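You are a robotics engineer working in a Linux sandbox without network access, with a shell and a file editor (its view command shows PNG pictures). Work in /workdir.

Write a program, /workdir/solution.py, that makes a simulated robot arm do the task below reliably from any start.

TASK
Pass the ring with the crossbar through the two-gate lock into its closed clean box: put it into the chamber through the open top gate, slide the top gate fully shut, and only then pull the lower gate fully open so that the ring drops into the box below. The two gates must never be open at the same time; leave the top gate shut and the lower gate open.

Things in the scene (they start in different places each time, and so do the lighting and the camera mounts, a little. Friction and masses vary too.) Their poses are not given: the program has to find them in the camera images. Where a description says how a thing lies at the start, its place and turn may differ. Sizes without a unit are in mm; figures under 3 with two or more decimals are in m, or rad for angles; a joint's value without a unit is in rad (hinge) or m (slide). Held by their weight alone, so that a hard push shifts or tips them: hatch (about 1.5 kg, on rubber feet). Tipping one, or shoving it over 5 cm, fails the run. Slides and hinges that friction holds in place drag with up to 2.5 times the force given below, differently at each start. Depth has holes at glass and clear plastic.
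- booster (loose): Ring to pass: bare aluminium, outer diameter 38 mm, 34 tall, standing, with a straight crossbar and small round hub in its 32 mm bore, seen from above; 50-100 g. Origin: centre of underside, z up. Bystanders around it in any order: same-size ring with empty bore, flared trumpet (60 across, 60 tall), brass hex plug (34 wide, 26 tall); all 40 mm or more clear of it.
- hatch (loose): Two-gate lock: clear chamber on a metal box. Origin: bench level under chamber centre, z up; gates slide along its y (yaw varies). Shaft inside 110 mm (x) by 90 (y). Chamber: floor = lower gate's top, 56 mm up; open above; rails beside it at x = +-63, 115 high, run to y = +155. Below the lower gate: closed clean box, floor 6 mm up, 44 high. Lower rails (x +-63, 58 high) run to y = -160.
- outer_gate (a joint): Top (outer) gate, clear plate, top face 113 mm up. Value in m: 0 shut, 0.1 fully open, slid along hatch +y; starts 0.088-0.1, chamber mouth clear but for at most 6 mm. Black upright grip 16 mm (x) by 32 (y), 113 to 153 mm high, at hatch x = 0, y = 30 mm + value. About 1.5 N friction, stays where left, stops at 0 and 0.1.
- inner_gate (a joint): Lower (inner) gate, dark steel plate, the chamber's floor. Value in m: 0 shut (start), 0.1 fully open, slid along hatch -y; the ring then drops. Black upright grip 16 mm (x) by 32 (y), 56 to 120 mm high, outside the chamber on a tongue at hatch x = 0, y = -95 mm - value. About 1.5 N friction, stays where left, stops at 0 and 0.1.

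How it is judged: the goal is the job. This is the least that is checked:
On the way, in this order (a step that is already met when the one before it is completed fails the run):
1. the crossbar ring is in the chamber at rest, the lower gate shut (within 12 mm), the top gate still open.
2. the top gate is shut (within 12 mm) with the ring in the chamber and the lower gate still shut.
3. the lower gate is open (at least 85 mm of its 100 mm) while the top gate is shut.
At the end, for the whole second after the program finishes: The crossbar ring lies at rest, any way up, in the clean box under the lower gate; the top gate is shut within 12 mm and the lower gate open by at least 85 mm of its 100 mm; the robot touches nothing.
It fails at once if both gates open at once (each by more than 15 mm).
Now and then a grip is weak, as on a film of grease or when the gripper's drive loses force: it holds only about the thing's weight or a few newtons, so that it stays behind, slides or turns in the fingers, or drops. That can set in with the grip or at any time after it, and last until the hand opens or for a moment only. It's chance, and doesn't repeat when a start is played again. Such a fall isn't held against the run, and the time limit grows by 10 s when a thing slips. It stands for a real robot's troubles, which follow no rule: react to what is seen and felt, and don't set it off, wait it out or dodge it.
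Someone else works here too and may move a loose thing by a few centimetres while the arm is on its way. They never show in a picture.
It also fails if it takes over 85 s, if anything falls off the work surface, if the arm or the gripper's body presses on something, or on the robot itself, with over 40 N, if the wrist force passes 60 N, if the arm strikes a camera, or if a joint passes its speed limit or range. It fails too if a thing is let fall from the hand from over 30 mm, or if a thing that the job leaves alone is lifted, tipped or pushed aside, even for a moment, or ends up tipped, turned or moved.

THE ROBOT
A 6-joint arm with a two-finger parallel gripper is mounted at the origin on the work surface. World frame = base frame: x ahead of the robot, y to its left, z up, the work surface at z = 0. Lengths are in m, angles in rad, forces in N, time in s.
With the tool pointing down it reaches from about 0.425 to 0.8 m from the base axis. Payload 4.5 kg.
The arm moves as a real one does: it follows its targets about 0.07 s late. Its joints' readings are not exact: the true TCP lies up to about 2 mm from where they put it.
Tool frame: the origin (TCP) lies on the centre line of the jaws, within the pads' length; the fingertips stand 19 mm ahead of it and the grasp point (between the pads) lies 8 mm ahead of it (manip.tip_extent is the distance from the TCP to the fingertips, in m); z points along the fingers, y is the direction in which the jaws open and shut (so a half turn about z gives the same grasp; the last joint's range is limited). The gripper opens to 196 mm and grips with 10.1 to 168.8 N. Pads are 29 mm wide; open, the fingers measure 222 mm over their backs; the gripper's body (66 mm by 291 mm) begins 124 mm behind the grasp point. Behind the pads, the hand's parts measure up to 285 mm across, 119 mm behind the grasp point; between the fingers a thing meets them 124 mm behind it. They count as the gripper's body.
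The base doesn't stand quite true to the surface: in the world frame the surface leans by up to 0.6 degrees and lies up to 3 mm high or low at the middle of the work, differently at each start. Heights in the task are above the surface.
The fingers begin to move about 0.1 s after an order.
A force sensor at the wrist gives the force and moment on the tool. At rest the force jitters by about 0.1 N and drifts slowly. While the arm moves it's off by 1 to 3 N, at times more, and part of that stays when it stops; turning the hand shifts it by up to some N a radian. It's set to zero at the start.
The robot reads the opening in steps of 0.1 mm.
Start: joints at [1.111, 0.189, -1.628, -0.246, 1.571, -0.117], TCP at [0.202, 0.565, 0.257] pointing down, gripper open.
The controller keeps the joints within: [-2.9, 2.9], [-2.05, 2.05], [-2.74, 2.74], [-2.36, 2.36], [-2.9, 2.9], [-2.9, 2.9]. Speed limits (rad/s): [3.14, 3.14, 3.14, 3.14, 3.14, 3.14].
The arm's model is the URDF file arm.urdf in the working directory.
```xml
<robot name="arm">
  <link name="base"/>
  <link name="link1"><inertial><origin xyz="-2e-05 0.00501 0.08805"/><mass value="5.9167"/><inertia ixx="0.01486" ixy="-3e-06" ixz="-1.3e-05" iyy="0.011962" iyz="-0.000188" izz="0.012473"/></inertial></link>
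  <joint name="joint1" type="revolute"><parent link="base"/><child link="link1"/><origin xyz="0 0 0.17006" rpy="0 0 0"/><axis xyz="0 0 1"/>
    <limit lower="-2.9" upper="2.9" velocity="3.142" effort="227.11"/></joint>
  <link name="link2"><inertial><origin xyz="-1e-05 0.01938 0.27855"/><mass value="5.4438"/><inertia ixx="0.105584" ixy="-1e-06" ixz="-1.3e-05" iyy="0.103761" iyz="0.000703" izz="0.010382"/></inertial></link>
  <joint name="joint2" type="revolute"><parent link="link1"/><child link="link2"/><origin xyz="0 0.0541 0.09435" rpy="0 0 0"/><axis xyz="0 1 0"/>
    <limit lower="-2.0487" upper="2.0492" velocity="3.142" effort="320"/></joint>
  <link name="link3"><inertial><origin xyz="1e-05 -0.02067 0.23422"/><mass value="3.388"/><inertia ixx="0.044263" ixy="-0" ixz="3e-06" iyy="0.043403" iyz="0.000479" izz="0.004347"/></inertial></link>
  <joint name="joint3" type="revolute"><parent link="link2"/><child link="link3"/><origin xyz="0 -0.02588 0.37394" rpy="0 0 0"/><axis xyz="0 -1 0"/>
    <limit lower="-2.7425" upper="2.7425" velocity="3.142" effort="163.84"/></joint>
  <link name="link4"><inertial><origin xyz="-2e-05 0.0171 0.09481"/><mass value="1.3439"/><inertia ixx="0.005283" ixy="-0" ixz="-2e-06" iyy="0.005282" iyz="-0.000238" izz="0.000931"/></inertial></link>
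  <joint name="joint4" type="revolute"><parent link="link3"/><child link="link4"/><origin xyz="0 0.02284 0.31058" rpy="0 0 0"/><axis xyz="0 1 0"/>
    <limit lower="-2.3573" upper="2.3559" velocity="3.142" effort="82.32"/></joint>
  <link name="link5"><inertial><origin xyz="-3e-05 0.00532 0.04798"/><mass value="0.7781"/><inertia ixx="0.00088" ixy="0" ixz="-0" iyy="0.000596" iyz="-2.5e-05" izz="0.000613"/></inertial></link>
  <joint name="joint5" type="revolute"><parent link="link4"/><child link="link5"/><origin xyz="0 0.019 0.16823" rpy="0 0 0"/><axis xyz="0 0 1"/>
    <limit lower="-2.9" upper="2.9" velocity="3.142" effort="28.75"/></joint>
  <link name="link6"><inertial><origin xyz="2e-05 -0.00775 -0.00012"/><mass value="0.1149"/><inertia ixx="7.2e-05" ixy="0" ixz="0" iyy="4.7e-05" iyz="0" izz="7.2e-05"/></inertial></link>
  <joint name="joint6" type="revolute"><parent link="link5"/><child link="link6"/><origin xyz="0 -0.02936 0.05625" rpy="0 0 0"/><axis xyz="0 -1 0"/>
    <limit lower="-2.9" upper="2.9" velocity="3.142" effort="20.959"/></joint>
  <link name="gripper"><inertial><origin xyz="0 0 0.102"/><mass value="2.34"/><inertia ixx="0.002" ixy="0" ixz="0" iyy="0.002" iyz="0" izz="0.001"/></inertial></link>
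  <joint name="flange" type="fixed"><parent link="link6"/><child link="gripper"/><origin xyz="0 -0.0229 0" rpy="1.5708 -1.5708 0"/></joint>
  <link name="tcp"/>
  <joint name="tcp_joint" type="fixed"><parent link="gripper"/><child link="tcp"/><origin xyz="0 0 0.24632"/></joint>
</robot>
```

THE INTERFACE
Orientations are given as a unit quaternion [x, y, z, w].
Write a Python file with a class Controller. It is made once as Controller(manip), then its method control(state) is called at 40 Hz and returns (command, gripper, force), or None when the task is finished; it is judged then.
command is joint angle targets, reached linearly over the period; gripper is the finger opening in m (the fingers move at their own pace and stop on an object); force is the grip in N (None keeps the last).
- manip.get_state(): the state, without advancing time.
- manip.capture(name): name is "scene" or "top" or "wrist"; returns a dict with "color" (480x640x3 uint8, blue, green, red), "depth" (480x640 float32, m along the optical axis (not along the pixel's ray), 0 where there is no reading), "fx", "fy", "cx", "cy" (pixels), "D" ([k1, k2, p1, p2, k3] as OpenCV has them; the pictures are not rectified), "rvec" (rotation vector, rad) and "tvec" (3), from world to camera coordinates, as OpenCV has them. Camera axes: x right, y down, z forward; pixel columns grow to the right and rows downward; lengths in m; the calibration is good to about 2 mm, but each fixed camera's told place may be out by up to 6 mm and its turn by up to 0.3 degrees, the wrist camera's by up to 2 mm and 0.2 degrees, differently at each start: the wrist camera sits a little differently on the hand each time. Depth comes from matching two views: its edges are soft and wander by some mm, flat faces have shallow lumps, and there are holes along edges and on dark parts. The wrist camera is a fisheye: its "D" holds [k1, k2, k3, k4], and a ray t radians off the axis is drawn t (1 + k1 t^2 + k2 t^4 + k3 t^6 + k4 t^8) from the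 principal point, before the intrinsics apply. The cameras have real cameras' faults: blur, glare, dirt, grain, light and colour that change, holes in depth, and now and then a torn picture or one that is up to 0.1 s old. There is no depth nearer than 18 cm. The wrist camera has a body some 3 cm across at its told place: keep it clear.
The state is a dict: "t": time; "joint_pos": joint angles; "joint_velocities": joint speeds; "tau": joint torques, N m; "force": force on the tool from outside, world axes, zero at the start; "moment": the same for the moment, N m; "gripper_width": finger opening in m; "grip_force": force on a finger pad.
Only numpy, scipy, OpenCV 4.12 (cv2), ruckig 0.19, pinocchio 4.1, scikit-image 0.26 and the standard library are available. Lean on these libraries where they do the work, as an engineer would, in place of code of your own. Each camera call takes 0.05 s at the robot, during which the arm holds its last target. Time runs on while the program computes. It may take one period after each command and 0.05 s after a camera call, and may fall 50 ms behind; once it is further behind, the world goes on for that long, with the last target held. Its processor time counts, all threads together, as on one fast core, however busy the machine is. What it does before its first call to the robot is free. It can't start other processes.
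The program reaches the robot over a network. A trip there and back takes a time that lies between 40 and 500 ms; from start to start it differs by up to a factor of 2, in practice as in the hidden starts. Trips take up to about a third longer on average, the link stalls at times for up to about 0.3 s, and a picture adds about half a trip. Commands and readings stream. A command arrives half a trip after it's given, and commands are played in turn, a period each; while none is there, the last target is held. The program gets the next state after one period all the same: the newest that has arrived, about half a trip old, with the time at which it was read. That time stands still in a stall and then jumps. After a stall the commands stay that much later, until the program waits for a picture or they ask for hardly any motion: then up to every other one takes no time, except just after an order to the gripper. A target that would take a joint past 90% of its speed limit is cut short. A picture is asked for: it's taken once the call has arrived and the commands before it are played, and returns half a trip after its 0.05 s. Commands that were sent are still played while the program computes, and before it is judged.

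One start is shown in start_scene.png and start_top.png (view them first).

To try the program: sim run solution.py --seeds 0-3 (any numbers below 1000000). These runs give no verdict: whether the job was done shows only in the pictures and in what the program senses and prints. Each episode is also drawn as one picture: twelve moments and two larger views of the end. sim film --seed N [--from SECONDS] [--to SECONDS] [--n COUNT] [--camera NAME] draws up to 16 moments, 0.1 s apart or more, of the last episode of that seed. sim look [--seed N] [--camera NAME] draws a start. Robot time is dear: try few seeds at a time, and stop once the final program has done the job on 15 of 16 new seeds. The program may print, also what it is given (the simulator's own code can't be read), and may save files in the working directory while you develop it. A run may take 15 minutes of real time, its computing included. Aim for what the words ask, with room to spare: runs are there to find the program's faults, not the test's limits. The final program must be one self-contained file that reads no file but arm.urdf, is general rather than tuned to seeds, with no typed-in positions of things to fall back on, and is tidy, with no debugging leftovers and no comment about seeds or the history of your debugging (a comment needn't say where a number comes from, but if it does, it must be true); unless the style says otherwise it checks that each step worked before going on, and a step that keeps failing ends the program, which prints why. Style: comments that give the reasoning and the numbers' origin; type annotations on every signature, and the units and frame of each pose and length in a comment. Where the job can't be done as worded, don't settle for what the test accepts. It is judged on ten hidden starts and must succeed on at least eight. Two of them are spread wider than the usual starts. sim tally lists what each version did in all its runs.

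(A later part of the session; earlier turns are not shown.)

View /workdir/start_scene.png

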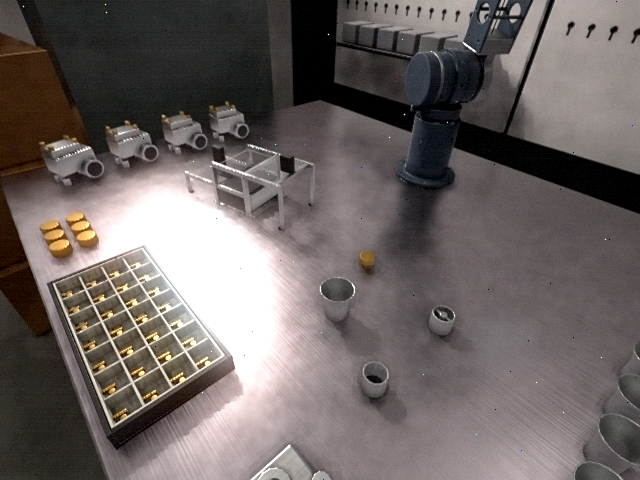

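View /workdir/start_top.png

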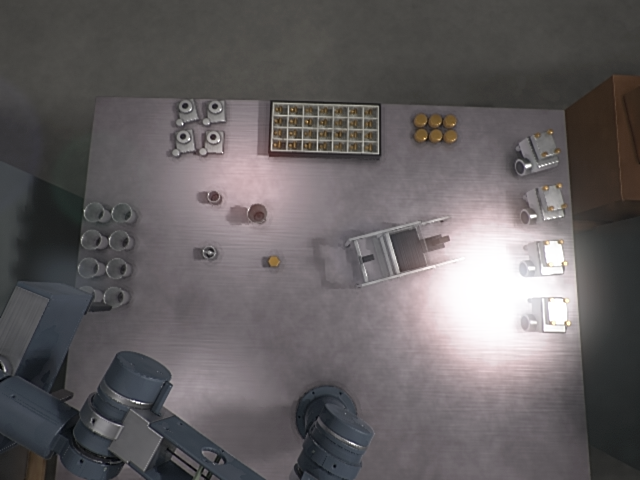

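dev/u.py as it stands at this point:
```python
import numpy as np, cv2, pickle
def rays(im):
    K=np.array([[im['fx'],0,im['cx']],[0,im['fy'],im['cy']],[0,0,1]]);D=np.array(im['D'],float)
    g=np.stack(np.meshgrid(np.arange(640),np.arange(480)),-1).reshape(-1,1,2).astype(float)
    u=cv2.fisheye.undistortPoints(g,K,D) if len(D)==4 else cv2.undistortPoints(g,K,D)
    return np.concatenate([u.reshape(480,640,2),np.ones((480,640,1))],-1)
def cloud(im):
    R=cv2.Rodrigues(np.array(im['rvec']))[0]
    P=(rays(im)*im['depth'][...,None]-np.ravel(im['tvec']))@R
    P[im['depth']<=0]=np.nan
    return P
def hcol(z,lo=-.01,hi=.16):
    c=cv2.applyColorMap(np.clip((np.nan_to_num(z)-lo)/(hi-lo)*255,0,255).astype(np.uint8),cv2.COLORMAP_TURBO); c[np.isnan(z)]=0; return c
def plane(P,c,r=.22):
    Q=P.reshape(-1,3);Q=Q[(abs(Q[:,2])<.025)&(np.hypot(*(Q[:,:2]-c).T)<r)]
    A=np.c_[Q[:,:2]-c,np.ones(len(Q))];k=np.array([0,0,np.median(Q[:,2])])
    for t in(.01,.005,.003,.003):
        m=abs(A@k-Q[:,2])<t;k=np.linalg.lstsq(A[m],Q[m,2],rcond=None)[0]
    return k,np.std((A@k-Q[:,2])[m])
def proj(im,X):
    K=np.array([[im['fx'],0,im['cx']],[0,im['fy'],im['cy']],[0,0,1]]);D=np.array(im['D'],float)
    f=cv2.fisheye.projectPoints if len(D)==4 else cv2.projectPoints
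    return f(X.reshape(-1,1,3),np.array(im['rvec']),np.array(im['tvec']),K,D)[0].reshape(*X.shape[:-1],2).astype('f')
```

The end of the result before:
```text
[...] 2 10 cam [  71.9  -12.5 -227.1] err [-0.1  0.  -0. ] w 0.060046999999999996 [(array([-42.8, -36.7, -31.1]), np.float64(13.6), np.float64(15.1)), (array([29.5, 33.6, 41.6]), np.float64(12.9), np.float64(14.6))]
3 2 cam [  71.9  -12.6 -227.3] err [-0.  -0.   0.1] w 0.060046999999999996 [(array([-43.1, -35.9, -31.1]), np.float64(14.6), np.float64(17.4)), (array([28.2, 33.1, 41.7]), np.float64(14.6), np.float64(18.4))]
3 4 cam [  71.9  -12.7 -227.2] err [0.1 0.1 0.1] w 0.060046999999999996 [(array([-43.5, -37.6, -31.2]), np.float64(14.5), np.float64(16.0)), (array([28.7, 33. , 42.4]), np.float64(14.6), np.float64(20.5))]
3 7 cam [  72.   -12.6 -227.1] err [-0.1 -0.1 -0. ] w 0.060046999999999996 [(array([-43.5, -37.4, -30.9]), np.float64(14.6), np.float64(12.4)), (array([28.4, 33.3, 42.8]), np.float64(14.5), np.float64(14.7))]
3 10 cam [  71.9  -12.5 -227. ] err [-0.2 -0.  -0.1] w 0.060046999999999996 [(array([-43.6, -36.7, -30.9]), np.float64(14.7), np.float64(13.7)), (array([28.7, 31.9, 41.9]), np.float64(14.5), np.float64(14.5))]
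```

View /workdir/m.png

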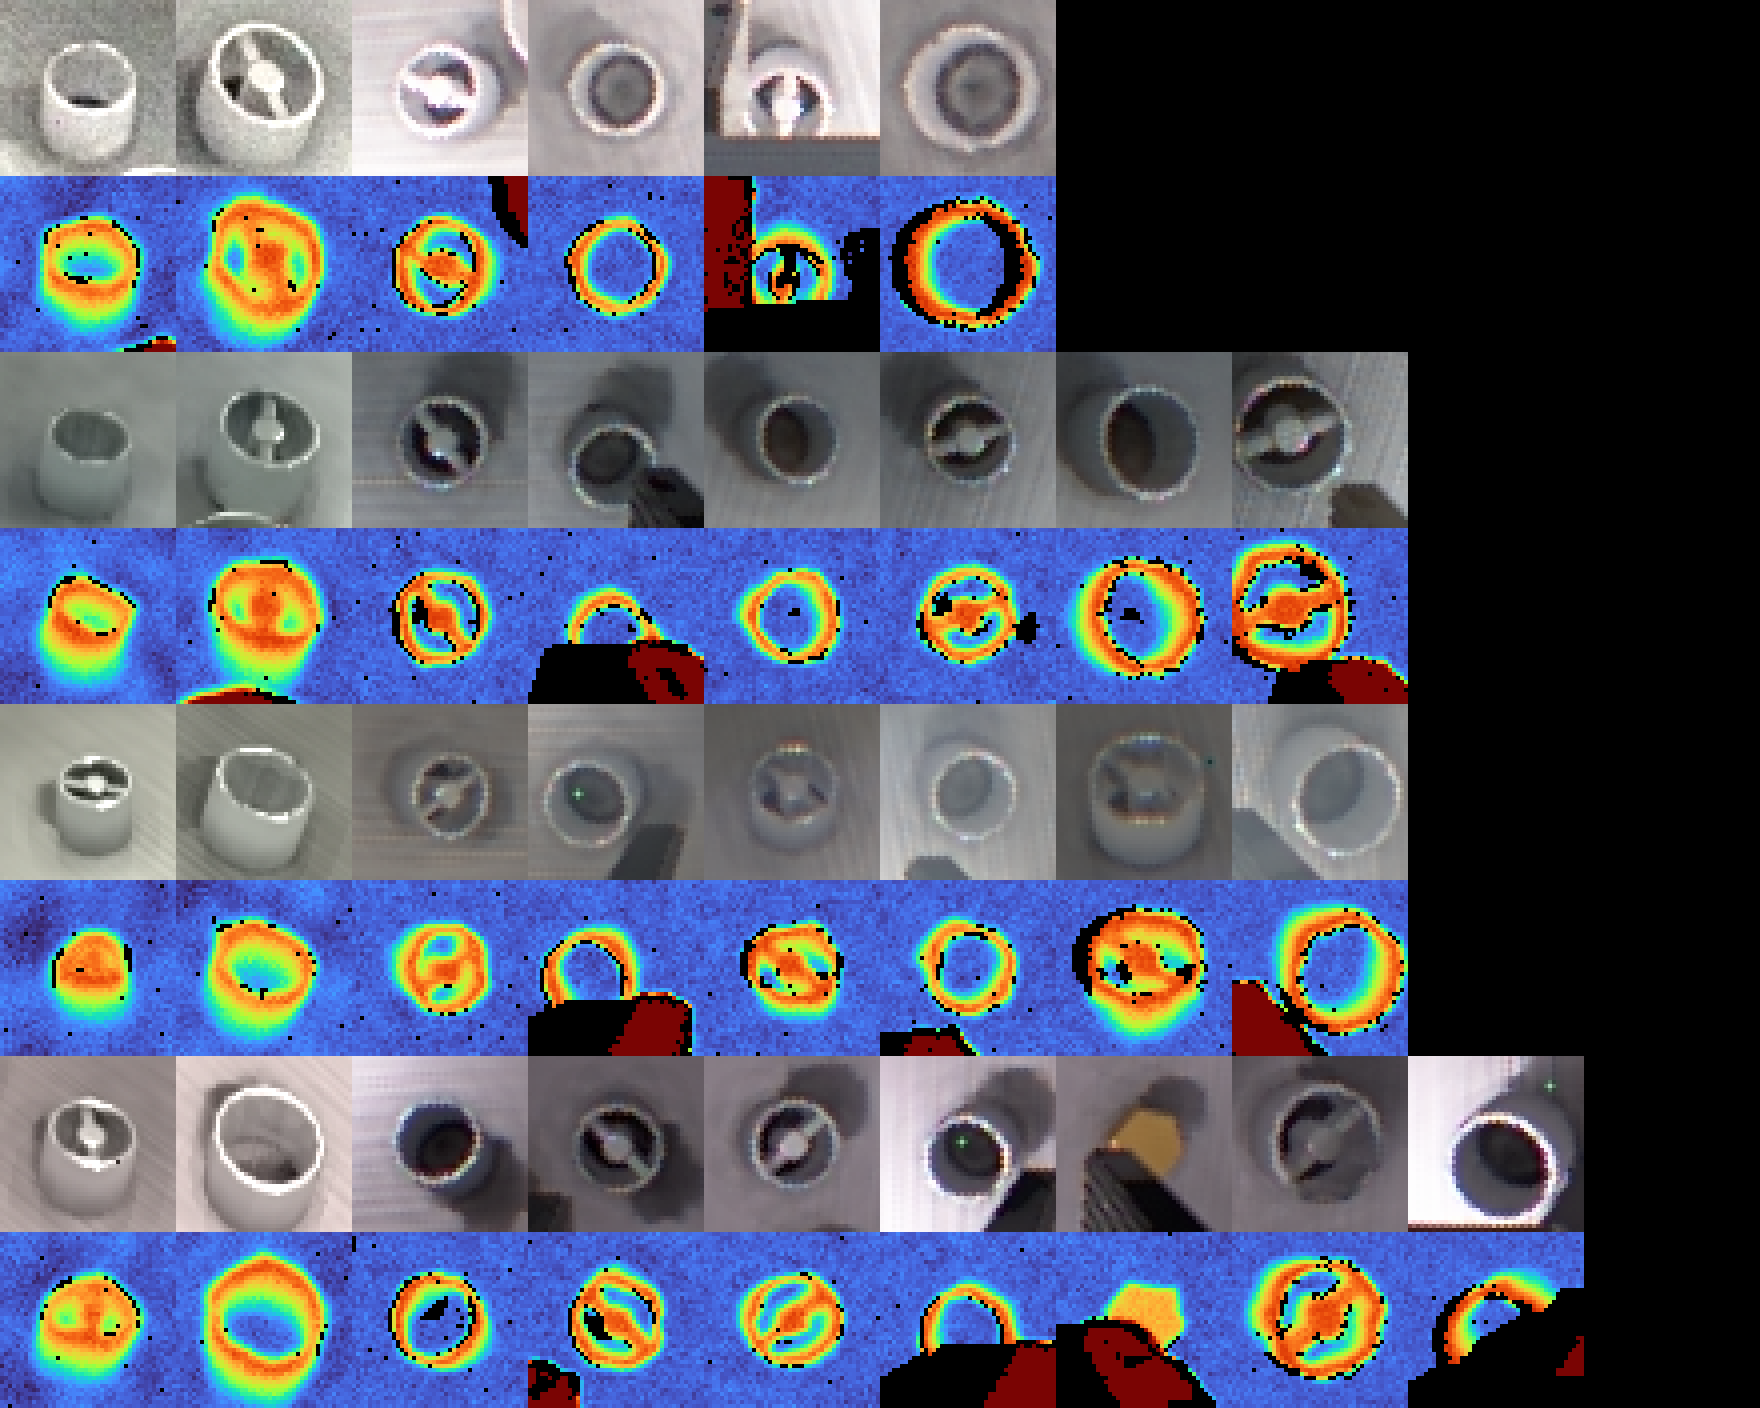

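```bash
cd /workdir; cat > solution.py <<'E'
"""Pass the crossbar ring through the two-gate lock.

The fixed cameras only say roughly where things are. Every contact is aimed from a wrist
picture taken just before it, and checked afterwards by feel and by another picture.

Lengths are in m, angles in rad, forces in N, times in s. The frames are:
  world  the robot's base frame.
  level  world x and y, with z measured from the bench as one picture shows it.
  lock   origin on the bench under the chamber's centre, z up, gates sliding along y.
  tool   origin at the TCP, z along the fingers, jaws along y, wrist camera on the +x side.
The tool always points down, so a hand pose is [x, y, z, yaw of tool x] in the world frame.
"""
from __future__ import annotations

from collections.abc import Callable, Generator
from dataclasses import dataclass
from typing import Any

import cv2
import numpy as np
import pinocchio as pin
import ruckig
from scipy.optimize import least_squares

Array = np.ndarray
Steps = Generator[None, None, Any]  # yields once per control period

PERIOD = 0.025
TRIES = 4  # per step; about as many as the time limit has room for

# The hand, from its description (m, tool frame).
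TIP = 0.019  # TCP to fingertips
PAD_HALF_WIDTH = 0.0145
FINGER_THICKNESS = 0.013  # (222 mm over the backs - 196 mm opening) / 2
BODY_HALF_SIZE = (0.033, 0.146)  # along x and y
BODY_ABOVE_TIPS = 0.130
# The ring, from its description (m).
RING_RADIUS = 0.019
RING_WALL_RADIUS = 0.0175  # middle of the wall, between 38 mm outside and the 32 mm bore
RING_HEIGHT = 0.034
# The lock (m, lock frame), from its description unless marked as measured.
RAIL_X = 0.063
UPPER_RAIL_Z, LOWER_RAIL_Z = 0.115, 0.058
UPPER_RAIL_Y = (-0.051, 0.155)  # the first end was measured in wrist pictures
LOWER_RAIL_END = -0.160
FLOOR_Z = 0.056
TOP_GATE_Z = 0.113
GRIP_WIDTH = 0.016
GATE_TRAVEL = 0.100

# How the hand is used.
OPENING = 0.062  # 12 mm free on each side of the ring, and the backs stay 25 mm from it
GRIP_FORCE = 12.0  # ample for a 1 N ring or a 4 N gate, yet slips well below the wrist limit
TRAVEL_Z = 0.210  # TCP over the bench: even a ring hanging by its rim clears the 153 mm grip
GRASP_TIP_Z = 0.007  # fingertips over the ring's support: the pads span its centre of mass
BUMP_FORCE = 10.0  # well over the force sensor's 3 N error in motion
FAST, NEAR, SLOW = 0.40, 0.12, 0.035  # m/s: in free space, next to things, into a contact


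class StepFailed(Exception):
    """A step can't be completed; the message says why."""


@dataclass(frozen=True)
class Gate:
    """One gate and what has to be done with it (m, lock frame)."""

    name: str
    shut_y: float  # centre of its grip when shut
    opens: float  # direction along y in which it opens
    grip_top: float
    tip_z: float  # fingertip height for holding the grip, 10 mm or more above the plate
    goal: float  # wanted opening

    def grip_y(self, opening: float) -> float:
        """Centre of the grip (m, lock y) at the given opening (m)."""
        return self.shut_y + self.opens * opening


TOP_GATE = Gate("top gate", 0.030, 1.0, 0.153, 0.124, 0.0)
LOWER_GATE = Gate("lower gate", -0.095, -1.0, 0.120, 0.085, GATE_TRAVEL)


def rotation(yaw: float) -> Array:
    """The 2 x 2 matrix of a turn by yaw (rad) about the vertical."""
    return np.array([[np.cos(yaw), -np.sin(yaw)], [np.sin(yaw), np.cos(yaw)]])


def wrap(angle: float) -> float:
    """The same angle (rad) within +-pi."""
    return (angle + np.pi) % (2 * np.pi) - np.pi


def azimuth(xy: Array) -> float:
    """Direction (rad) of a world point (m) from the robot's base."""
    return float(np.arctan2(xy[1], xy[0]))


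@dataclass(frozen=True)
class Lock:
    """Where the lock stands."""

    xy: Array  # m, world: its origin
    yaw: float  # rad, world: direction of its x axis
    bench_z: float = 0.0  # m, world: the bench under it

    def local(self, points: Array) -> Array:
        """Level-frame points (m, N x 3) in the lock frame."""
        return np.c_[(points[:, :2] - self.xy) @ rotation(self.yaw), points[:, 2]]

    def world_xy(self, x: float, y: float) -> Array:
        """A lock-frame place (m) in the world frame."""
        return self.xy + rotation(self.yaw) @ (x, y)

    def hand_pose(self, x: float, y: float, z: float) -> Array:
        """World hand pose with the TCP at a lock-frame point (m).

        The jaws lie along lock x, where the chamber is widest and the grips are thinnest.
        The camera is on the -y side, which keeps it away from the forearm.
        """
        heading = azimuth(self.xy)
        yaw = heading + wrap(self.yaw - np.pi / 2 - heading)
        return np.r_[self.world_xy(x, y), self.bench_z + z, yaw]


@dataclass(frozen=True)
class Part:
    """Something about as big as the ring."""

    xy: Array  # m, world: its centre
    support: float  # m over the bench: what it rests on
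    height: float  # m over its support
    kind: str  # "crossbar", "hollow", "lying" or "low"
    axis: float  # rad, world: direction of its axis if it is lying


# --------------------------------------------------------------------------- perception


class View:
    """One picture's depth as level-frame points (m)."""

    def __init__(self, points: Array, centre: Array, radius: float) -> None:
        """Level world points (m, N x 3) on the bench within radius (m) of centre (m, world xy).

        Each camera sees the bench tilted and shifted by some mm, so heights are taken from
        a plane fitted in the same picture.
        """
        self.points = points[np.linalg.norm(points[:, :2] - centre, axis=1) < radius]
        low = self.points[np.abs(self.points[:, 2]) < 0.03][::5]
        if len(low) < 200:
            raise StepFailed("the camera shows no bench")
        basis = np.c_[low[:, :2], np.ones(len(low))]
        self.plane = np.array([0.0, 0.0, np.median(low[:, 2])])
        for band in (0.012, 0.006, 0.004):  # closes in on the bench, past low clutter
            on = np.abs(basis @ self.plane - low[:, 2]) < band
            self.plane = np.linalg.lstsq(basis[on], low[on, 2], rcond=None)[0]
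        self.points[:, 2] -= self.bench_z(self.points[:, :2])

    def bench_z(self, xy: Array) -> Any:
        """World height (m) of the bench at one or several world places (m)."""
        return xy @ self.plane[:2] + self.plane[2]


class Cameras:
    """Turns pictures into world points."""

    def __init__(self, manip: Any) -> None:
        self.manip = manip
        self.rays: dict[str, Array] = {}
        self.places: dict[str, Array] = {}  # m, world: where each camera last was
        self.side_errors: list[float] = []  # m, tool y: the wrist camera's error, per picture

    def capture(self, name: str) -> tuple[Array, Array]:
        """World points (m, rows x columns x 3) and the mask of those that are usable."""
        picture = self.manip.capture(name)
        if name not in self.rays:
            self.rays[name] = self._rays(picture)
        rays, depth = self.rays[name], picture["depth"]
        turn = cv2.Rodrigues(np.asarray(picture["rvec"], float))[0]
        self.places[name] = -np.ravel(picture["tvec"]) @ turn
        points = (rays * depth[..., None]) @ turn + self.places[name]
        # Beyond about 60 degrees off the axis the fisheye's depth is too coarse to use.
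        return points, (depth > 0) & (np.hypot(rays[..., 0], rays[..., 1]) < 1.75)

    def fixed_view(self, name: str) -> View:
        """What a fixed camera sees of the bench, out to a lock's length past the arm's reach."""
        points, usable = self.capture(name)
        return View(points[usable], np.zeros(2), 1.0)

    def wrist_view(self, hand: Array, opening: float) -> View:
        """What the wrist camera sees from a world hand pose, the jaws' opening (m) given."""
        points, usable = self.capture("wrist")
        axes = tool_axes(hand[3])
        tool = (points - hand[:3]) @ axes
        own = usable & (tool[..., 2] < TIP + 0.008) & (np.abs(tool[..., 0]) < 0.03) \
            & (np.abs(tool[..., 1]) < opening / 2 + 0.03)
        if opening > OPENING - 0.005:
            self._calibrate(tool[own], opening)
        if self.side_errors:
            points = points - np.median(self.side_errors) * axes[:, 1]
        # Soft depth edges smear the fingers towards the bench, so drop a border too.
        usable &= cv2.dilate(own.astype(np.uint8), np.ones((7, 7), np.uint8)) == 0
        return View(points[usable], self.places["wrist"][:2], 0.28)

    def _calibrate(self, fingers: Array, opening: float) -> None:
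        """Note the camera's sideways error from the fingers' points (m, tool frame).

        The open fingers are symmetric about the TCP. An error left in would make them tilt
        the lock as they close on a grip.
        """
        edge = fingers[(fingers[:, 0] > 0.010) & (np.abs(fingers[:, 2]) < 0.03), 1]
        if min(np.sum(edge < 0), np.sum(edge > 0)) < 20:
            return
        left, right = np.percentile(edge[edge < 0], 3), np.percentile(edge[edge > 0], 97)
        if abs(right - left - opening - 2 * FINGER_THICKNESS) < 0.004:
            self.side_errors.append((left + right) / 2)

    @staticmethod
    def _rays(picture: dict[str, Any]) -> Array:
        """Each pixel's ray in the camera frame, scaled to a depth of 1."""
        matrix = np.array([[picture["fx"], 0, picture["cx"]],
                           [0, picture["fy"], picture["cy"]], [0, 0, 1]])
        distortion = np.asarray(picture["D"], float)
        rows, columns = picture["depth"].shape
        pixels = np.dstack(np.meshgrid(np.arange(columns), np.arange(rows))).astype(float)
        undistort = cv2.fisheye.undistortPoints if distortion.size == 4 else cv2.undistortPoints
        flat = undistort(pixels.reshape(-1, 1, 2), matrix, distortion)
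        return np.dstack([flat.reshape(rows, columns, 2), np.ones((rows, columns))])


def tool_axes(yaw: float) -> Array:
    """World directions (columns) of the axes of a tool pointing down at this yaw (rad)."""
    return np.array([[np.cos(yaw), np.sin(yaw), 0], [np.sin(yaw), -np.cos(yaw), 0], [0, 0, -1]])


def match_lock(points: Array, centre: Array, spread: float, yaws: Array) -> Lock | None:
    """Find the lock to about 3 mm in level-frame points (m), by the plan of its fixed parts.

    It is sought within spread (m) of centre (m, world xy), at the given yaws (rad). Depth
    holes count neither for nor against, so a partly hidden lock still matches.
    """
    cell, half = 0.004, 46  # the template spans +-184 mm, a little more than the rails
    reach = int(spread / cell)
    size = 2 * (reach + half) + 1
    index = np.rint((points[:, :2] - centre) / cell).astype(int) + reach + half
    inside = np.all((index >= 0) & (index < size), axis=1)
    layers = np.zeros((size, size, 2), np.float32)  # seen at upper and at lower rail height
    for layer, height in enumerate((UPPER_RAIL_Z, LOWER_RAIL_Z)):
        rows, columns = index[inside & (np.abs(points[:, 2] - height) < 0.012)].T
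        layers[rows, columns, layer] = 1

    offsets = np.arange(-half, half + 1) * cell
    grid = np.dstack(np.meshgrid(offsets, offsets, indexing="ij"))
    best, best_score = None, 80.0  # cells; one 100 mm length of rail is worth about 60
    for yaw in yaws:
        x, y = np.moveaxis(grid @ rotation(yaw), 2, 0)
        x = np.abs(x)
        rail = np.abs(x - RAIL_X) < 0.006
        upper = rail & (y > UPPER_RAIL_Y[0]) & (y < UPPER_RAIL_Y[1])
        lower = rail & (y > LOWER_RAIL_END) & (y < UPPER_RAIL_Y[0])
        floor = (x < 0.050) & (np.abs(y) < 0.038)
        outside = (x > 0.075) & (x < 0.090) | rail & (y < LOWER_RAIL_END)
        template = np.dstack([1.0 * upper - lower - outside - 0.3 * floor,
                              1.0 * lower - outside + 0.3 * floor]).astype(np.float32)
        _, score, _, (column, row) = cv2.minMaxLoc(cv2.matchTemplate(layers, template, cv2.TM_CCORR))
        if score > best_score:
            best, best_score = Lock(centre + (np.array([row, column]) - reach) * cell, yaw), score
    return best


def rail_points(local: Array, height: float) -> Array:
    """Mask of the lock-frame points (m) on top of the pair of rails at this height (m)."""
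    return (np.abs(np.abs(local[:, 0]) - RAIL_X) < 0.008) & (np.abs(local[:, 2] - height) < 0.005)


def fit_lock(view: View, guess: Lock) -> Lock | None:
    """Find the lock to about 1 mm in a wrist view; it may be some cm from the guess."""
    lock = match_lock(view.points, guess.xy, 0.08, guess.yaw + np.radians(np.arange(-24, 25, 2)))
    if lock is None:
        return None
    for _ in range(3):
        local = lock.local(view.points)
        upper = rail_points(local, UPPER_RAIL_Z) & (np.abs(local[:, 1] - 0.05) < 0.115)
        lower = rail_points(local, LOWER_RAIL_Z) & (np.abs(local[:, 1] + 0.12) < 0.055)
        left = local[:, 0] < 0
        if min(np.sum(upper & left), np.sum(upper & ~left)) < 50:
            return None
        # The rails' centre lines give the sideways place and the yaw ...
        x, y, _ = local[upper | lower].T
        slope, shift = np.polyfit(y, x - np.sign(x) * RAIL_X, 1)
        # ... and their ends give the place along y, whatever the gates do.
        ends = [np.sort(local[rail & side, 1])[3] - end
                for rail, end in ((upper, UPPER_RAIL_Y[0]), (lower, LOWER_RAIL_END))
                for side in (left, ~left) if np.sum(rail & side) > 50]
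        xy = lock.world_xy(shift, np.median(ends))
        lock = Lock(xy, lock.yaw - slope, view.bench_z(xy))
    return lock


def find_grip(view: View, lock: Lock, gate: Gate) -> Array | None:
    """Centre (m, lock xy) of the top face of a gate's grip, or None if too little is seen."""
    local = lock.local(view.points)
    along = np.abs(local[:, 1] - gate.grip_y(GATE_TRAVEL / 2)) < GATE_TRAVEL / 2 + 0.025
    top = local[along & (np.abs(local[:, 0]) < 0.016)
                & (np.abs(local[:, 2] - gate.grip_top) < 0.004), :2]
    if len(top) < 60:
        return None
    top = top[np.abs(top[:, 1] - np.median(top[:, 1])) < 0.024]
    if len(top) < 60:
        return None
    # The middle of the outline, unlike the mean, isn't drawn aside by holes in the face.
    low, high = np.percentile(top, (3, 97), axis=0)
    return (low + high) / 2 if high[1] - low[1] > 0.022 else None


def chamber_holds_ring(view: View, lock: Lock) -> bool:
    """Whether something as high as the ring stands on the chamber's floor."""
    x, y, z = lock.local(view.points).T
    # The ring's upper face gives some 300 points; soft edges of the walls give a few.
    return np.sum((np.abs(x) < 0.048) & (np.abs(y) < 0.038)
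                  & (np.abs(z - FLOOR_Z - RING_HEIGHT) < 0.008)) > 80


def find_parts(points: Array, support: float = 0.0) -> list[Part]:
    """The ring-sized things resting at height support (m), from level-frame points (m)."""
    raised = points - (0, 0, support)
    raised = raised[(raised[:, 2] > 0.014) & (raised[:, 2] < 0.055)]
    if len(raised) == 0:
        return []
    index = ((raised[:, :2] - raised[:, :2].min(axis=0)) / 0.003).astype(int)
    plan = np.zeros(index.max(axis=0) + 1, np.uint8)
    plan[tuple(index.T)] = 1
    _, labels = cv2.connectedComponents(cv2.dilate(plan, np.ones((2, 2), np.uint8)))
    label = labels[tuple(index.T)]
    parts = (measure_part(raised[label == i], support)
             for i in np.flatnonzero(np.bincount(label) >= 30))
    return [part for part in parts if part is not None]


def measure_part(blob: Array, support: float) -> Part | None:
    """Classify one cluster (m, world xy, z over its support); None if it isn't ring-sized."""
    height = np.percentile(blob[:, 2], 90)
    top = blob[blob[:, 2] > height - 0.008, :2]
    low, high = np.percentile(top, (2, 98), axis=0)
    if height > 0.043 or np.min(high - low) < 0.022 or np.max(high - low) > 0.055:
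        return None
    centre = (low + high) / 2
    if height < 0.0295:  # between the plug's 26 mm and the ring's 34, less its soft edges
        return Part(centre, support, height, "low", 0.0)
    if height > 0.0360:  # between 34 mm standing and 38 mm on its side
        ridge = blob[blob[:, 2] > height - 0.003, :2]
        along = np.linalg.eigh(np.cov(ridge.T))[1][:, 1]
        return Part(top.mean(axis=0), support, height, "lying", azimuth(along))
    rim = top[np.linalg.norm(top - centre, axis=1) > 0.012]
    if len(rim) < 10:
        return None
    centre = least_squares(lambda c: np.linalg.norm(rim - c, axis=1) - RING_WALL_RADIUS,
                           centre, loss="soft_l1", f_scale=0.002).x
    # Hub and bar fill about a third as much as the rim does; an empty bore fills nothing.
    hub = np.sum(np.linalg.norm(top - centre, axis=1) < 0.010) / len(rim)
    return Part(centre, support, height, "crossbar" if hub > 0.1 else "hollow", 0.0)


def parts_on_top_gate(view: View, lock: Lock) -> list[Part]:
    """Ring-sized things on the open top gate, where a dropped ring may land."""
    x, y, _ = lock.local(view.points).T
    grip = (np.abs(x) < 0.011) & (y > TOP_GATE.grip_y(0.088) - 0.019)
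    return find_parts(view.points[(np.abs(x) < 0.085) & (np.abs(y - 0.1) < 0.08) & ~grip], TOP_GATE_Z)


def box_clearance(points: Array, half_x: float, y_range: tuple[float, float]) -> float:
    """Room (m) between tool-frame xy points (m) and a box mirrored about the tool's x axis."""
    x, y = np.abs(points).T
    gaps = np.hypot(np.maximum(x - half_x, 0), y - np.clip(y, *y_range))
    # The nearest few points may be strays from soft depth edges.
    return float(np.partition(gaps, 4)[4]) if len(gaps) > 4 else np.inf


def choose_grasp_yaw(view: View, ring: Part, scene_camera: Array) -> float:
    """The hand yaw (rad, world) that leaves room around the ring with the least turning.

    scene_camera is that camera's place (m, world): it is as low as the hand's body gets high.
    """
    offsets = view.points[:, :2] - ring.xy
    heights = view.points[:, 2] - ring.support
    distances = np.linalg.norm(offsets, axis=1)
    by_fingers = offsets[(heights > 0.006) & (distances > 0.029) & (distances < 0.08)]
    by_body = offsets[(heights > BODY_ABOVE_TIPS - 0.005) & (distances < 0.2)]
    # Within these turns the wrist camera stays on the side away from the forearm.
    turns = np.radians(np.arange(-100, 81, 5))
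    if ring.kind == "lying":  # only across the barrel or the two ends is a grasp stable
        square = (ring.axis - azimuth(ring.xy)) % (np.pi / 2)
        turns = np.array([square - np.pi / 2, square])

    def room(turn: float) -> float:
        """The least clearance (m) at this turn (rad) from pointing away from the base."""
        axes = rotation(azimuth(ring.xy) + turn)
        camera = np.tile((scene_camera[:2] - ring.xy) @ axes, (5, 1))
        return min(
            box_clearance(by_fingers @ axes, PAD_HALF_WIDTH, (0.0, OPENING / 2 + FINGER_THICKNESS)),
            box_clearance(by_body @ axes, BODY_HALF_SIZE[0], (0.0, BODY_HALF_SIZE[1])),
            box_clearance(camera, BODY_HALF_SIZE[0], (0.0, BODY_HALF_SIZE[1])) - 0.04)

    best = max(turns, key=lambda turn: min(room(turn), 0.025) - 0.002 * abs(turn + 0.5))
    if room(best) < 0.002:
        raise StepFailed("there is no room for the fingers around the ring")
    return azimuth(ring.xy) + best


# ------------------------------------------------------------------------------- motion


class Arm:
    """Straight, jerk-limited hand moves and the gripper, one control period at a time."""

    def __init__(self) -> None:
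        self.model = pin.buildModelFromUrdf("arm.urdf")
        self.data = self.model.createData()
        self.tcp = self.model.getFrameId("tcp")
        self.state: dict[str, Any] = {}
        self.joints = np.zeros(6)  # rad: the commanded targets
        self.pose = np.zeros(4)  # the commanded world hand pose
        self.opening = OPENING  # m: the commanded opening

    def start(self) -> None:
        """Take the arm's present place as the commanded one."""
        self.joints = np.array(self.state["joint_pos"])
        self.pose = self.measured_pose()

    def measured_pose(self) -> Array:
        """The world hand pose in the newest readings."""
        pin.framesForwardKinematics(self.model, self.data, np.asarray(self.state["joint_pos"]))
        frame = self.data.oMf[self.tcp]
        return np.r_[frame.translation, azimuth(frame.rotation[:, 0])]

    @property
    def width(self) -> float:
        """The measured opening (m)."""
        return self.state["gripper_width"]

    @property
    def force(self) -> Array:
        """The measured force on the tool (N, world); only its short-term changes are good."""
        return np.array(self.state["force"])

    def solve(self, pose: Array) -> Array:
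        """Joint angles (rad) for a world hand pose, by Newton steps from the commanded ones."""
        target = pin.SE3(tool_axes(pose[3]), pose[:3].copy())
        joints = self.joints.copy()
        for _ in range(20):
            pin.framesForwardKinematics(self.model, self.data, joints)
            error = pin.log6(self.data.oMf[self.tcp].actInv(target)).vector
            if np.linalg.norm(error) < 1e-6:
                if np.all(np.abs(joints) < self.model.upperPositionLimit - 0.02):
                    return joints
                break
            joints += np.linalg.solve(
                pin.computeFrameJacobian(self.model, self.data, joints, self.tcp), error)
        raise StepFailed(f"the hand can't reach {pose.round(3)}")

    def move(self, goal: Array, speed: float, stop: Callable[[], bool] | None = None) -> Steps:
        """Go straight to a world hand pose at up to speed (m/s); False if stop() cut it short."""
        planner = ruckig.Ruckig(4, PERIOD)
        order, step = ruckig.InputParameter(4), ruckig.OutputParameter(4)
        order.current_position, order.target_position = list(self.pose), list(goal)
        # These limits keep the joints under about 60% of their speed limits.
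        order.max_velocity = [speed] * 3 + [1.5]
        order.max_acceleration = [1.0] * 3 + [4.0]
        order.max_jerk = [8.0] * 3 + [30.0]
        order.synchronization = ruckig.Synchronization.Phase
        stopped, result = False, ruckig.Result.Working
        while result == ruckig.Result.Working:
            if not stopped and stop is not None and stop():
                stopped = True
                order.control_interface = ruckig.ControlInterface.Velocity
                order.synchronization = ruckig.Synchronization.No
                order.max_acceleration, order.max_jerk = [3.0] * 3 + [8.0], [60.0] * 4
            result = planner.update(order, step)
            step.pass_to_input(order)
            pose = np.array(step.new_position)
            self.joints, self.pose = self.solve(pose), pose
            yield
        return not stopped

    def move_z(self, z: float, speed: float, stop: Callable[[], bool] | None = None) -> Steps:
        """Like move, straight up or down to the TCP height z (m, world)."""
        return (yield from self.move(np.r_[self.pose[:2], z, self.pose[3]], speed, stop))

    def travel(self, goal: Array) -> Steps:
        """Go to a world hand pose, crossing the bench only at travel height or above."""
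        if self.pose[2] < TRAVEL_Z - 0.01:
            yield from self.move_z(TRAVEL_Z, FAST)
        yield from self.move(goal, FAST)

    def bump_guard(self, limit: float) -> Callable[[], bool]:
        """A test for the force having changed by over limit (N) since now."""
        before = self.force
        return lambda: bool(np.linalg.norm(self.force - before) > limit)

    def hold(self, duration: float) -> Steps:
        """Keep the present commands for duration (s)."""
        for _ in range(round(duration / PERIOD)):
            yield

    def wait_until(self, done: Callable[[], bool], timeout: float) -> Steps:
        """Keep the present commands until done() or timeout (s); returns done()."""
        for _ in range(round(timeout / PERIOD)):
            if done():
                break
            yield
        return done()

    def settle(self) -> Steps:
        """Wait until the delayed readings show the arm at rest at its target."""
        yield from self.wait_until(
            lambda: np.abs(self.state["joint_pos"] - self.joints).max() < 0.001
            and np.abs(self.state["joint_velocities"]).max() < 0.01, 1.5)

    def open(self, opening: float) -> Steps:
        """Set the opening (m) and wait until the fingers have got there."""
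        self.opening = opening
        if not (yield from self.wait_until(lambda: abs(self.width - opening) < 0.002, 3.0)):
            raise StepFailed("the fingers don't reach their ordered opening")

    def close(self) -> Steps:
        """Close the fingers and wait until they have stopped; returns the opening (m)."""
        before, self.opening = self.width, 0.0
        yield from self.wait_until(lambda: self.width < before - 0.002, 2.0)
        # Standing still is judged by the readings' own clock, which stops in a link stall.
        width, since = self.width, self.state["t"]
        while self.state["t"] - since < 0.15:
            yield
            if abs(self.width - width) > 0.0003:
                width, since = self.width, self.state["t"]
        return self.width


# --------------------------------------------------------------------------------- task


class Controller:
    """Runs the job as one generator that is advanced once per control period."""

    def __init__(self, manip: Any) -> None:
        self.arm = Arm()
        self.cameras = Cameras(manip)
        self.lock = Lock(np.zeros(2), 0.0)  # replaced by survey() before any use
        self.empty_ring: Array | None = None  # m, world xy: the look-alike, once seen
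        self.dropped = False  # whether the ring may have been tumbled by a fall
        self.steps = self.job()

    def control(self, state: dict[str, Any]) -> tuple[Array, float, float] | None:
        """Joint targets (rad), opening (m) and grip (N) for this period; None when finished."""
        self.arm.state = state
        try:
            next(self.steps)
        except StopIteration:
            return None
        except StepFailed as failure:
            self.say(f"giving up: {failure}")
            return None
        return self.arm.joints, self.arm.opening, GRIP_FORCE

    def say(self, message: str) -> None:
        """Print a progress message with the time."""
        print(f"{self.arm.state['t']:5.1f} s  {message}")

    def job(self) -> Steps:
        """The whole task. Each step raises StepFailed unless it is seen to have worked."""
        self.arm.start()
        leads = self.survey()
        yield from self.load_chamber(leads)
        yield from self.work_gate(TOP_GATE)
        yield from self.work_gate(LOWER_GATE)
        self.say("done: top gate shut, lower gate open")

    # Looking.

    def survey(self) -> list[Array]:
        """Place the lock with the fixed cameras; returns likely ring places (m, world xy)."""
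        for _ in range(TRIES):
            views = [self.cameras.fixed_view(name) for name in ("scene", "top")]
            points = np.vstack([view.points for view in views])
            # The work area is the half disc ahead of the base that the arm can reach.
            lock = match_lock(points, np.array([0.4, 0.0]), 0.6, np.radians(np.arange(-180, 180, 5)))
            leads = self.ring_leads(views)
            if lock is not None and leads:
                self.lock = lock
                return leads
        raise StepFailed("the fixed cameras don't show both the lock and a ring")

    @staticmethod
    def ring_leads(views: list[View]) -> list[Array]:
        """Places (m, world xy) of ring-sized things within reach, the likeliest first."""
        parts = [part for view in views for part in find_parts(view.points)
                 if 0.33 < np.linalg.norm(part.xy) < 0.83]
        parts.sort(key=lambda part: (part.kind not in ("crossbar", "lying"),
                                     abs(part.height - RING_HEIGHT)))
        return [part.xy for part in parts]

    def look(self) -> Steps:
        """A wrist View, taken once the arm's lag (0.07 s) and a picture's age (0.1 s) are past."""
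        yield from self.arm.hold(0.25)
        opening = self.arm.opening if self.arm.opening > 0 else self.arm.width
        return self.cameras.wrist_view(self.arm.pose, opening)

    def look_at_lock(self, y: float, gates: tuple[Gate, ...]) -> Steps:
        """Measure the lock from above lock y (m); the camera sees what is on the -y side.

        Returns the View and the centres (m, lock xy) of the given gates' grips.
        """
        for attempt in range(TRIES):
            # Glare and depth holes shift with the viewpoint, so a retry stands a bit off.
            yield from self.arm.travel(
                self.lock.hand_pose(0.012 * attempt * (-1) ** attempt, y + 0.015 * attempt, TRAVEL_Z))
            view = yield from self.look()
            lock = fit_lock(view, self.lock)
            if lock is None:
                continue
            self.lock = lock
            grips = {gate: find_grip(view, lock, gate) for gate in gates}
            if all(grip is not None for grip in grips.values()):
                return view, grips
        raise StepFailed("the wrist camera can't make out the lock and its grips")

    def pick_out_ring(self, view: View, near: Array, within: float) -> Part | None:
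        """The ring to pass, if the view shows it within (m) of near (m, world xy)."""
        parts = find_parts(view.points)
        if self.dropped:
            parts += parts_on_top_gate(view, self.lock)
        else:
            hollow = [part.xy for part in parts if part.kind == "hollow"]
            if hollow:
                self.empty_ring = min(hollow, key=lambda xy: np.linalg.norm(xy - near))

        def could_be_it(part: Part) -> bool:
            """After a fall the ring may be on its side, or upside down and look hollow."""
            if part.kind == "hollow":
                return self.dropped and self.empty_ring is not None \
                    and np.linalg.norm(part.xy - self.empty_ring) > 0.045
            return part.kind == "crossbar" or part.kind == "lying" and self.dropped

        return min((part for part in parts
                    if could_be_it(part) and np.linalg.norm(part.xy - near) < within),
                   key=lambda part: (part.kind == "hollow", np.linalg.norm(part.xy - near)),
                   default=None)

    def find_ring(self, leads: list[Array]) -> Steps:
        """Look down on each lead (m, world xy) in turn; returns the View and the ring."""
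        for _ in range(2):
            for _ in range(TRIES):
                if not leads:
                    break
                lead, yaw = leads[0], azimuth(leads[0])
                # Standing 80 mm back puts the camera above the lead, the fingers out of the way.
                yield from self.arm.travel(np.r_[lead - rotation(yaw) @ (0.08, 0), TRAVEL_Z, yaw])
                view = yield from self.look()
                ring = self.pick_out_ring(view, lead, 0.22)
                if ring is not None and np.linalg.norm(ring.xy - lead) < 0.07:
                    return view, ring
                leads = [xy for xy in leads if np.linalg.norm(xy - lead) > 0.05]
                if ring is not None:  # too oblique to show what is around it: go nearer
                    leads.insert(0, ring.xy)
            leads = self.ring_leads([self.cameras.fixed_view(name) for name in ("scene", "top")])
        raise StepFailed("the crossbar ring isn't to be seen anywhere")

    # The ring.

    def load_chamber(self, leads: list[Array]) -> Steps:
        """Bring the ring, sought first at the leads (m, world xy), into the chamber."""
        for _ in range(TRIES + 1):  # one more, as a slip extends the time limit
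            view, ring = yield from self.find_ring(leads)
            leads = [ring.xy]
            if not (yield from self.grasp_ring(view, ring)):
                continue
            lost_at = yield from self.carry_ring()
            if lost_at is not None:
                self.say("the ring slipped out of the hand")
                yield from self.arm.open(OPENING)
                leads = [lost_at]
            self.dropped = True
            if lost_at is None or np.linalg.norm(lost_at - self.lock.xy) < 0.2:
                view, _ = yield from self.look_at_lock(0.08, ())
                if chamber_holds_ring(view, self.lock):
                    self.say("the ring is in the chamber")
                    return
                if lost_at is None:
                    leads = [self.lock.xy]
        raise StepFailed("the ring couldn't be brought into the chamber")

    def grasp_ring(self, view: View, ring: Part) -> Steps:
        """Take hold of the ring seen in the view; False, with the hand open, if that failed."""
        arm = self.arm
        yaw = choose_grasp_yaw(view, ring, self.cameras.places["scene"])
        # A last look from as low as the neighbours allow, 35 mm back so that the fingers
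        # don't hide the ring: someone may have moved it meanwhile.
        stand = ring.xy - rotation(yaw) @ (0.035, 0)
        around = view.points[np.linalg.norm(view.points[:, :2] - (stand + ring.xy) / 2, axis=1) < 0.08]
        hover_z = view.bench_z(ring.xy) + np.sort(around[:, 2])[-10] + TIP + 0.02
        yield from arm.travel(np.r_[stand, max(TRAVEL_Z, hover_z), yaw])
        yield from arm.move_z(hover_z, FAST)
        view = yield from self.look()
        ring = self.pick_out_ring(view, ring.xy, 0.008)
        if ring is None:
            self.say("the ring isn't where it was")
            return False

        yield from arm.open(OPENING)
        yield from arm.move(np.r_[ring.xy, hover_z, yaw], NEAR)
        grasp_z = view.bench_z(ring.xy) + ring.support + GRASP_TIP_Z + TIP
        if not (yield from arm.move_z(grasp_z, NEAR, arm.bump_guard(BUMP_FORCE))):
            self.say("the fingers met something on the way down to the ring")
            return False
        yield from arm.hold(0.1)
        width = yield from arm.close()
        if not RING_HEIGHT - 0.003 < width < 2 * RING_RADIUS + 0.004:
            self.say(f"the fingers closed to {width * 1000:.0f} mm, which isn't the ring")
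            yield from arm.open(OPENING)
            return False
        self.say(f"holding the ring at {ring.xy.round(3)}")
        return True

    def ring_lost(self) -> bool:
        """Whether the fingers have closed further than the ring allows, any way up."""
        return self.arm.width < RING_HEIGHT - 0.004

    def carry_ring(self) -> Steps:
        """Set the held ring down in the chamber; returns where it was lost (m, world xy), if so."""
        arm = self.arm
        stand_y = 0.04  # m, lock frame: from here the held ring hides little of the lock
        if not ((yield from arm.move_z(TRAVEL_Z, FAST, self.ring_lost))
                and (yield from arm.move(self.lock.hand_pose(0, stand_y, TRAVEL_Z), FAST, self.ring_lost))):
            return arm.measured_pose()[:2]
        yield from self.look_at_lock(stand_y, ())

        # The top gate may cover 6 mm of the mouth, whose middle is then at y = -3 mm.
        yield from arm.move(self.lock.hand_pose(0, -0.003, TRAVEL_Z), FAST, self.ring_lost)
        bumped = arm.bump_guard(BUMP_FORCE)
        floor = self.lock.bench_z + FLOOR_Z
        # Had the ring fallen in, the closed fingers would be driven onto it before the delayed
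        # readings told. So stop level with where its top would be, and check there.
        yield from arm.move_z(floor + RING_HEIGHT + TIP, NEAR, lambda: self.ring_lost() or bumped())
        yield from arm.settle()
        if self.ring_lost():
            yield from arm.move_z(TRAVEL_Z, FAST)
            return arm.pose[:2]
        if arm.pose[2] > floor + RING_HEIGHT + TIP + 0.02:
            yield from arm.move_z(TRAVEL_Z, NEAR)
            raise StepFailed("the ring met something above the chamber's floor")
        # A ring that has slid in the fingers touches down early, which is felt.
        touched = arm.bump_guard(4.0)
        yield from arm.move_z(floor + GRASP_TIP_Z + TIP, SLOW, lambda: self.ring_lost() or touched())
        yield from arm.hold(0.1)
        yield from arm.open(2 * RING_RADIUS + 0.014)  # the backs stay 16 mm from the walls
        yield from arm.move_z(TRAVEL_Z, FAST)
        arm.opening = OPENING
        return None

    # The gates.

    def work_gate(self, gate: Gate) -> Steps:
        """Bring a gate to its goal, and only ever move it with the other one shut."""
        other = LOWER_GATE if gate is TOP_GATE else TOP_GATE
        top_opening = GATE_TRAVEL if gate is TOP_GATE else 0.0
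        felt_stop = False
        for attempt in range(TRIES + 1):
            # From 30 mm beyond the top gate's grip, both grips are in the picture.
            view, grips = yield from self.look_at_lock(TOP_GATE.grip_y(top_opening) + 0.03, (gate, other))
            openings = {g: g.opens * (grip[1] - g.shut_y) for g, grip in grips.items()}
            self.say(", ".join(f"{g.name} {openings[g] * 1000:.0f} mm open" for g in (TOP_GATE, LOWER_GATE)))
            if openings[other] > 0.007:
                raise StepFailed(f"the {other.name} isn't shut, so the {gate.name} is left alone")
            # Pictures are good to about 3 mm; an end stop that was felt counts for more.
            if abs(openings[gate] - gate.goal) < (0.006 if felt_stop else 0.003):
                return
            if attempt < TRIES:
                felt_stop = yield from self.slide_gate(gate, grips[gate])
                if gate is TOP_GATE:
                    top_opening = 0.0 if felt_stop else openings[gate]
        raise StepFailed(f"the {gate.name} doesn't reach its end stop")

    def slide_gate(self, gate: Gate, grip: Array) -> Steps:
        """Slide a gate by its grip, seen at grip (m, lock xy); True if its end stop was felt."""
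        arm, lock = self.arm, self.lock
        if gate is LOWER_GATE:  # far from where it was seen: check it from straight above
            yield from arm.travel(lock.hand_pose(grip[0], grip[1] + 0.06, TRAVEL_Z))
            closer = find_grip((yield from self.look()), lock, gate)
            if closer is not None and np.linalg.norm(closer - grip) > 0.006:
                self.say("the lock isn't where it was")
                return False
            if closer is not None:
                grip = closer
        x, z = grip[0], gate.tip_z + TIP
        yield from arm.travel(lock.hand_pose(x, grip[1], TRAVEL_Z))
        if not (yield from arm.move(lock.hand_pose(x, grip[1], z), NEAR, arm.bump_guard(BUMP_FORCE))):
            self.say(f"the fingers met something on the way down to the {gate.name}")
            return False
        yield from arm.settle()
        blocked = arm.bump_guard(BUMP_FORCE)

        def slipped() -> bool:
            """Whether the grip is no longer between the fingers."""
            return arm.width < GRIP_WIDTH - 0.004

        felt_stop = False
        if abs((yield from arm.close()) - GRIP_WIDTH) < 0.004:
            end = gate.grip_y(gate.goal)
            ahead = np.sign(end - grip[1])
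            # Slide to just short of the stop, then feel for it so slowly that the readings'
            # delay carries the hand only about 1 mm on: some 15 N would shift the lock.
            short = end - ahead * min(0.004, abs(end - grip[1]))
            if (yield from arm.move(lock.hand_pose(x, short, z), 0.06, lambda: slipped() or blocked())):
                yield from arm.settle()
                before, forward = arm.force, np.r_[rotation(lock.yaw) @ (0, ahead), 0]
                yield from arm.move(lock.hand_pose(x, end + ahead * 0.005, z), 0.004,
                                    lambda: slipped() or (before - arm.force) @ forward > 3.0)
                felt_stop = (before - arm.force) @ forward > 3.0
        self.say(f"{gate.name}: " + ("end stop felt" if felt_stop else "no end stop felt"))
        yield from arm.open(0.04)
        arm.opening = OPENING
        return felt_stop
E
cat > dev/off.py <<'E'
import sys,time; sys.path[:0]=['dev','.']
from u import *
import solution as S
np.set_printoptions(precision=1,suppress=True,linewidth=150)
class M:
    def capture(s,n): return s.im
for s in range(4):
    o=pickle.load(open(f'data/s{s}.pkl','rb'));m=M();c=S.Cameras(m);V=[]
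    for i,n in enumerate(('top','scene')):
        m.im=o[i];V.append(c.fixed_view(n));print(n,[(p.kind,p.xy*1e3,round(p.height*1e3)) for p in S.find_parts(V[-1].points)])
    t=time.process_time();L=S.match_lock(np.vstack([v.points for v in V]),np.array([.4,0]),.6,np.radians(np.arange(-180,180,5)));print(L.xy*1e3,np.degrees(L.yaw),time.process_time()-t)
    for i in range(2,11):
        m.im=o[i];t=time.process_time();v=c.wrist_view(o[i]['p'],.06)
        if i<5: print(i,[(p.kind,p.xy*1e3,round(p.height*1e3,1)) for p in S.find_parts(v.points)],time.process_time()-t)
        else:
            l=S.fit_lock(v,L)
            if l is None: print(i,None);continue
            g=[S.find_grip(v,l,G) for G in(S.TOP_GATE,S.LOWER_GATE)]
            print(i,l.xy*1e3,np.degrees(l.yaw).round(2),[None if x is None else x*1e3 for x in g],S.chamber_holds_ring(v,l),round(time.process_time()-t,2))
    print(np.array(c.side_errors)*1e3)
E
python3 dev/off.py
```

```text
top [('low', array([469.9, 210.9]), 27), ('low', array([588.1, 240. ]), 22), ('low', array([599.5, 391.3]), 27), ('low', array([ 840.4, -368.7]), 21), ('low', array([ 841.5, -323.4]), 23), ('low', array([872.8, 462.6]), 20), ('low', array([ 891.1, -322.5]), 23), ('low', array([912. , 354.9]), 25), ('low', array([ 894.2, -367.5]), 20)]
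scene [('low', array([459.8, 207.9]), 25), ('low', array([576.7, 237.8]), 29), ('crossbar', array([590.7, 386.2]), 30)]
[ 588. -164.] -14.999999999999998 0.7958984860000002
2 [('low', array([579.7, 242.6]), np.float64(28.7)), ('crossbar', array([592.9, 389.6]), np.float64(31.5))] 0.07826186600000007
3 [('low', array([465.6, 211.5]), np.float64(26.8)), ('hollow', array([580.3, 242.1]), np.float64(30.1)), ('low', array([589.6, 385.1]), np.float64(29.2))] 0.041276700000000055
4 [('low', array([466.2, 211.3]), np.float64(26.9)), ('hollow', array([580.4, 241.6]), np.float64(33.6))] 0.038567296000000084
5 [ 592.1 -157.3] -16.56 [array([  0. , 124.5]), array([ -0. , -96.1])] False 0.11
6 [ 592.5 -156.8] -16.56 [None, array([ -0. , -96.9])] False 0.11
7 [ 593.  -156.4] -16.6 [None, array([ -0. , -97.5])] False 0.11
8 None
9 [ 592.1 -156.4] -16.74 [None, array([ -0. , -96.6])] False 0.11
10 [ 593.5 -153.6] -16.56 [array([ -0.3, 121.2]), array([ -0.2, -99.2])] False 0.11
[-0.3 -0.5 -0.5 -0.2 -0.3 -0.3  0.3  0.1 -0.7]
top [('low', array([526. , 317.1]), 24), ('low', array([ 834.1, -269.9]), 22), ('low', array([872.5, 452.8]), 24), ('low', array([ 880.4, -310.6]), 23), ('low', array([ 882.2, -266. ]), 23), ('low', array([ 883.9, -358.8]), 22)]
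scene [('hollow', array([461.7, 210.8]), 30), ('low', array([455.8, 369.4]), 27), ('low', array([782.7, 346.5]), 16)]
[448. -36.] 14.999999999999998 1.0820631689999995
2 [('crossbar', array([530.2, 308. ]), np.float64(31.8))] 0.0759310090000005
3 [('low', array([459.2, 212.1]), np.float64(29.4)), ('crossbar', array([531.1, 306.7]), np.float64(31.2)), ('low', array([779.9, 445.8]), np.float64(21.6))] 0.04405742600000018
4 [('hollow', array([461.3, 211.7]), np.float64(31.5)), ('crossbar', array([531.5, 305.6]), np.float64(32.9)), ('low', array([789.8, 434.3]), np.float64(22.9))] 0.04321182700000037
5 [444.4 -29.6] 15.31 [array([  0.3, 116.8]), array([  0.9, -96.2])] False 0.11
6 [445.2 -30.5] 15.33 [None, array([  0.2, -96.9])] False 0.11
7 [445.7 -31.3] 15.24 [None, array([  0.3, -96.2])] False 0.11
8 None
9 [444.3 -31.1] 15.26 [None, array([  0.7, -96.3])] False 0.1
10 [444.5 -28.1] 15.33 [array([ -0.1, 115.6]), array([  0.1, -98.5])] False 0.1
[-1.4 -2.1 -2.2 -2.5 -2.4 -1.8 -2.  -2.1 -1.9]
top [('low', array([527.5,  92. ]), 24), ('low', array([814.3, 450.7]), 29), ('low', array([ 849.4, -323.6]), 23), ('low', array([ 850.5, -367.6]), 24), ('low', array([ 846.8, -276.1]), 21), ('low', array([ 897.7, -373.7]), 23)]
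scene [('low', array([463.7, 341.5]), 29), ('crossbar', array([514. ,  94.6]), 30), ('low', array([599.5, 229.4]), 27)]
[ 600. -100.] -14.999999999999998 0.7528292179999996
2 [('hollow', array([468.1, 341.8]), np.float64(31.0)), ('crossbar', array([515.1,  97.5]), np.float64(30.6)), ('low', array([601.1, 230.9]), np.float64(26.5))] 0.057164364000000134
3 [('hollow', array([468.8, 341.1]), np.float64(29.5)), ('crossbar', array([514.5,  97.1]), np.float64(31.6)), ('low', array([602. , 229.9]), np.float64(26.8))] 0.028745330000000457
4 [('hollow', array([469.1, 340.9]), np.float64(31.5)), ('crossbar', array([516.2,  96.9]), np.float64(32.0)), ('low', array([601.4, 230.3]), np.float64(26.9))] 0.03205795100000053
5 [604.4 -89.6] -14.3 [array([ -0. , 118.8]), array([  1. , -97.9])] False 0.07
6 [604.4 -90.9] -14.27 [None, array([  0.7, -96.8])] False 0.08
7 [604.7 -92. ] -14.27 [None, array([  0.9, -98.1])] False 0.08
8 None
9 [603.3 -90. ] -14.34 [None, array([  0.1, -98.3])] False 0.08
10 [604.5 -88. ] -14.16 [array([  0.4, 116.8]), array([  0.4, -98.2])] False 0.08
[ 0.2 -0.3 -0.5 -0.  -0.6 -0.  -0.7 -0.1 -0.3]
top [('low', array([467.2, 338.9]), 25), ('low', array([493.4, 255.8]), 22), ('low', array([636.8, 351.6]), 20), ('low', array([ 841.9, -326.9]), 24), ('low', array([ 844.4, -282.9]), 22), ('low', array([ 846.2, -367.6]), 25), ('low', array([857.9, 458.4]), 22), ('low', array([ 890.4, -372.8]), 23), ('low', array([ 891.9, -330. ]), 23), ('low', array([ 892.2, -282.2]), 23)]
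scene [('low', array([463.6, 344.6]), 26), ('crossbar', array([491.4, 260. ]), 30), ('hollow', array([632.5, 351.7]), 30)]
[ 436. -112.] 5.0 0.5875788200000001
2 [('crossbar', array([479.3, 283.6]), np.float64(30.8)), ('hollow', array([632.5, 352.8]), np.float64(31.2))] 0.051728570999999945
3 [('crossbar', array([478.3, 281.5]), np.float64(30.7)), ('hollow', array([632.6, 351.3]), np.float64(30.8))] 0.031393702999999995
4 [('low', array([461.6, 341.7]), np.float64(26.8)), ('crossbar', array([479.5, 280.7]), np.float64(32.0)), ('hollow', array([632.6, 350.3]), np.float64(33.0)), ('low', array([808.6, 360.2]), np.float64(24.5))] 0.03389725099999996
5 [ 436.4 -100.9] 2.88 [array([ -0.5, 114.4]), array([ -0. , -96.8])] False 0.09
6 [ 436.6 -100.8] 3.27 [None, array([ -0.8, -98.3])] False 0.08
7 [ 436.6 -101.9] 3.42 [None, array([ -0.7, -97.8])] False 0.09
8 None
9 [ 435.7 -102. ] 2.94 [None, array([  0.2, -96.7])] False 0.08
10 [436.6 -99.1] 3.06 [array([ -0.6, 113.3]), array([ -1.1, -98.5])] False 0.07
[-0.7 -1.5 -0.6 -0.7 -0.3 -0.3 -0.9 -0.1 -0.7]
```

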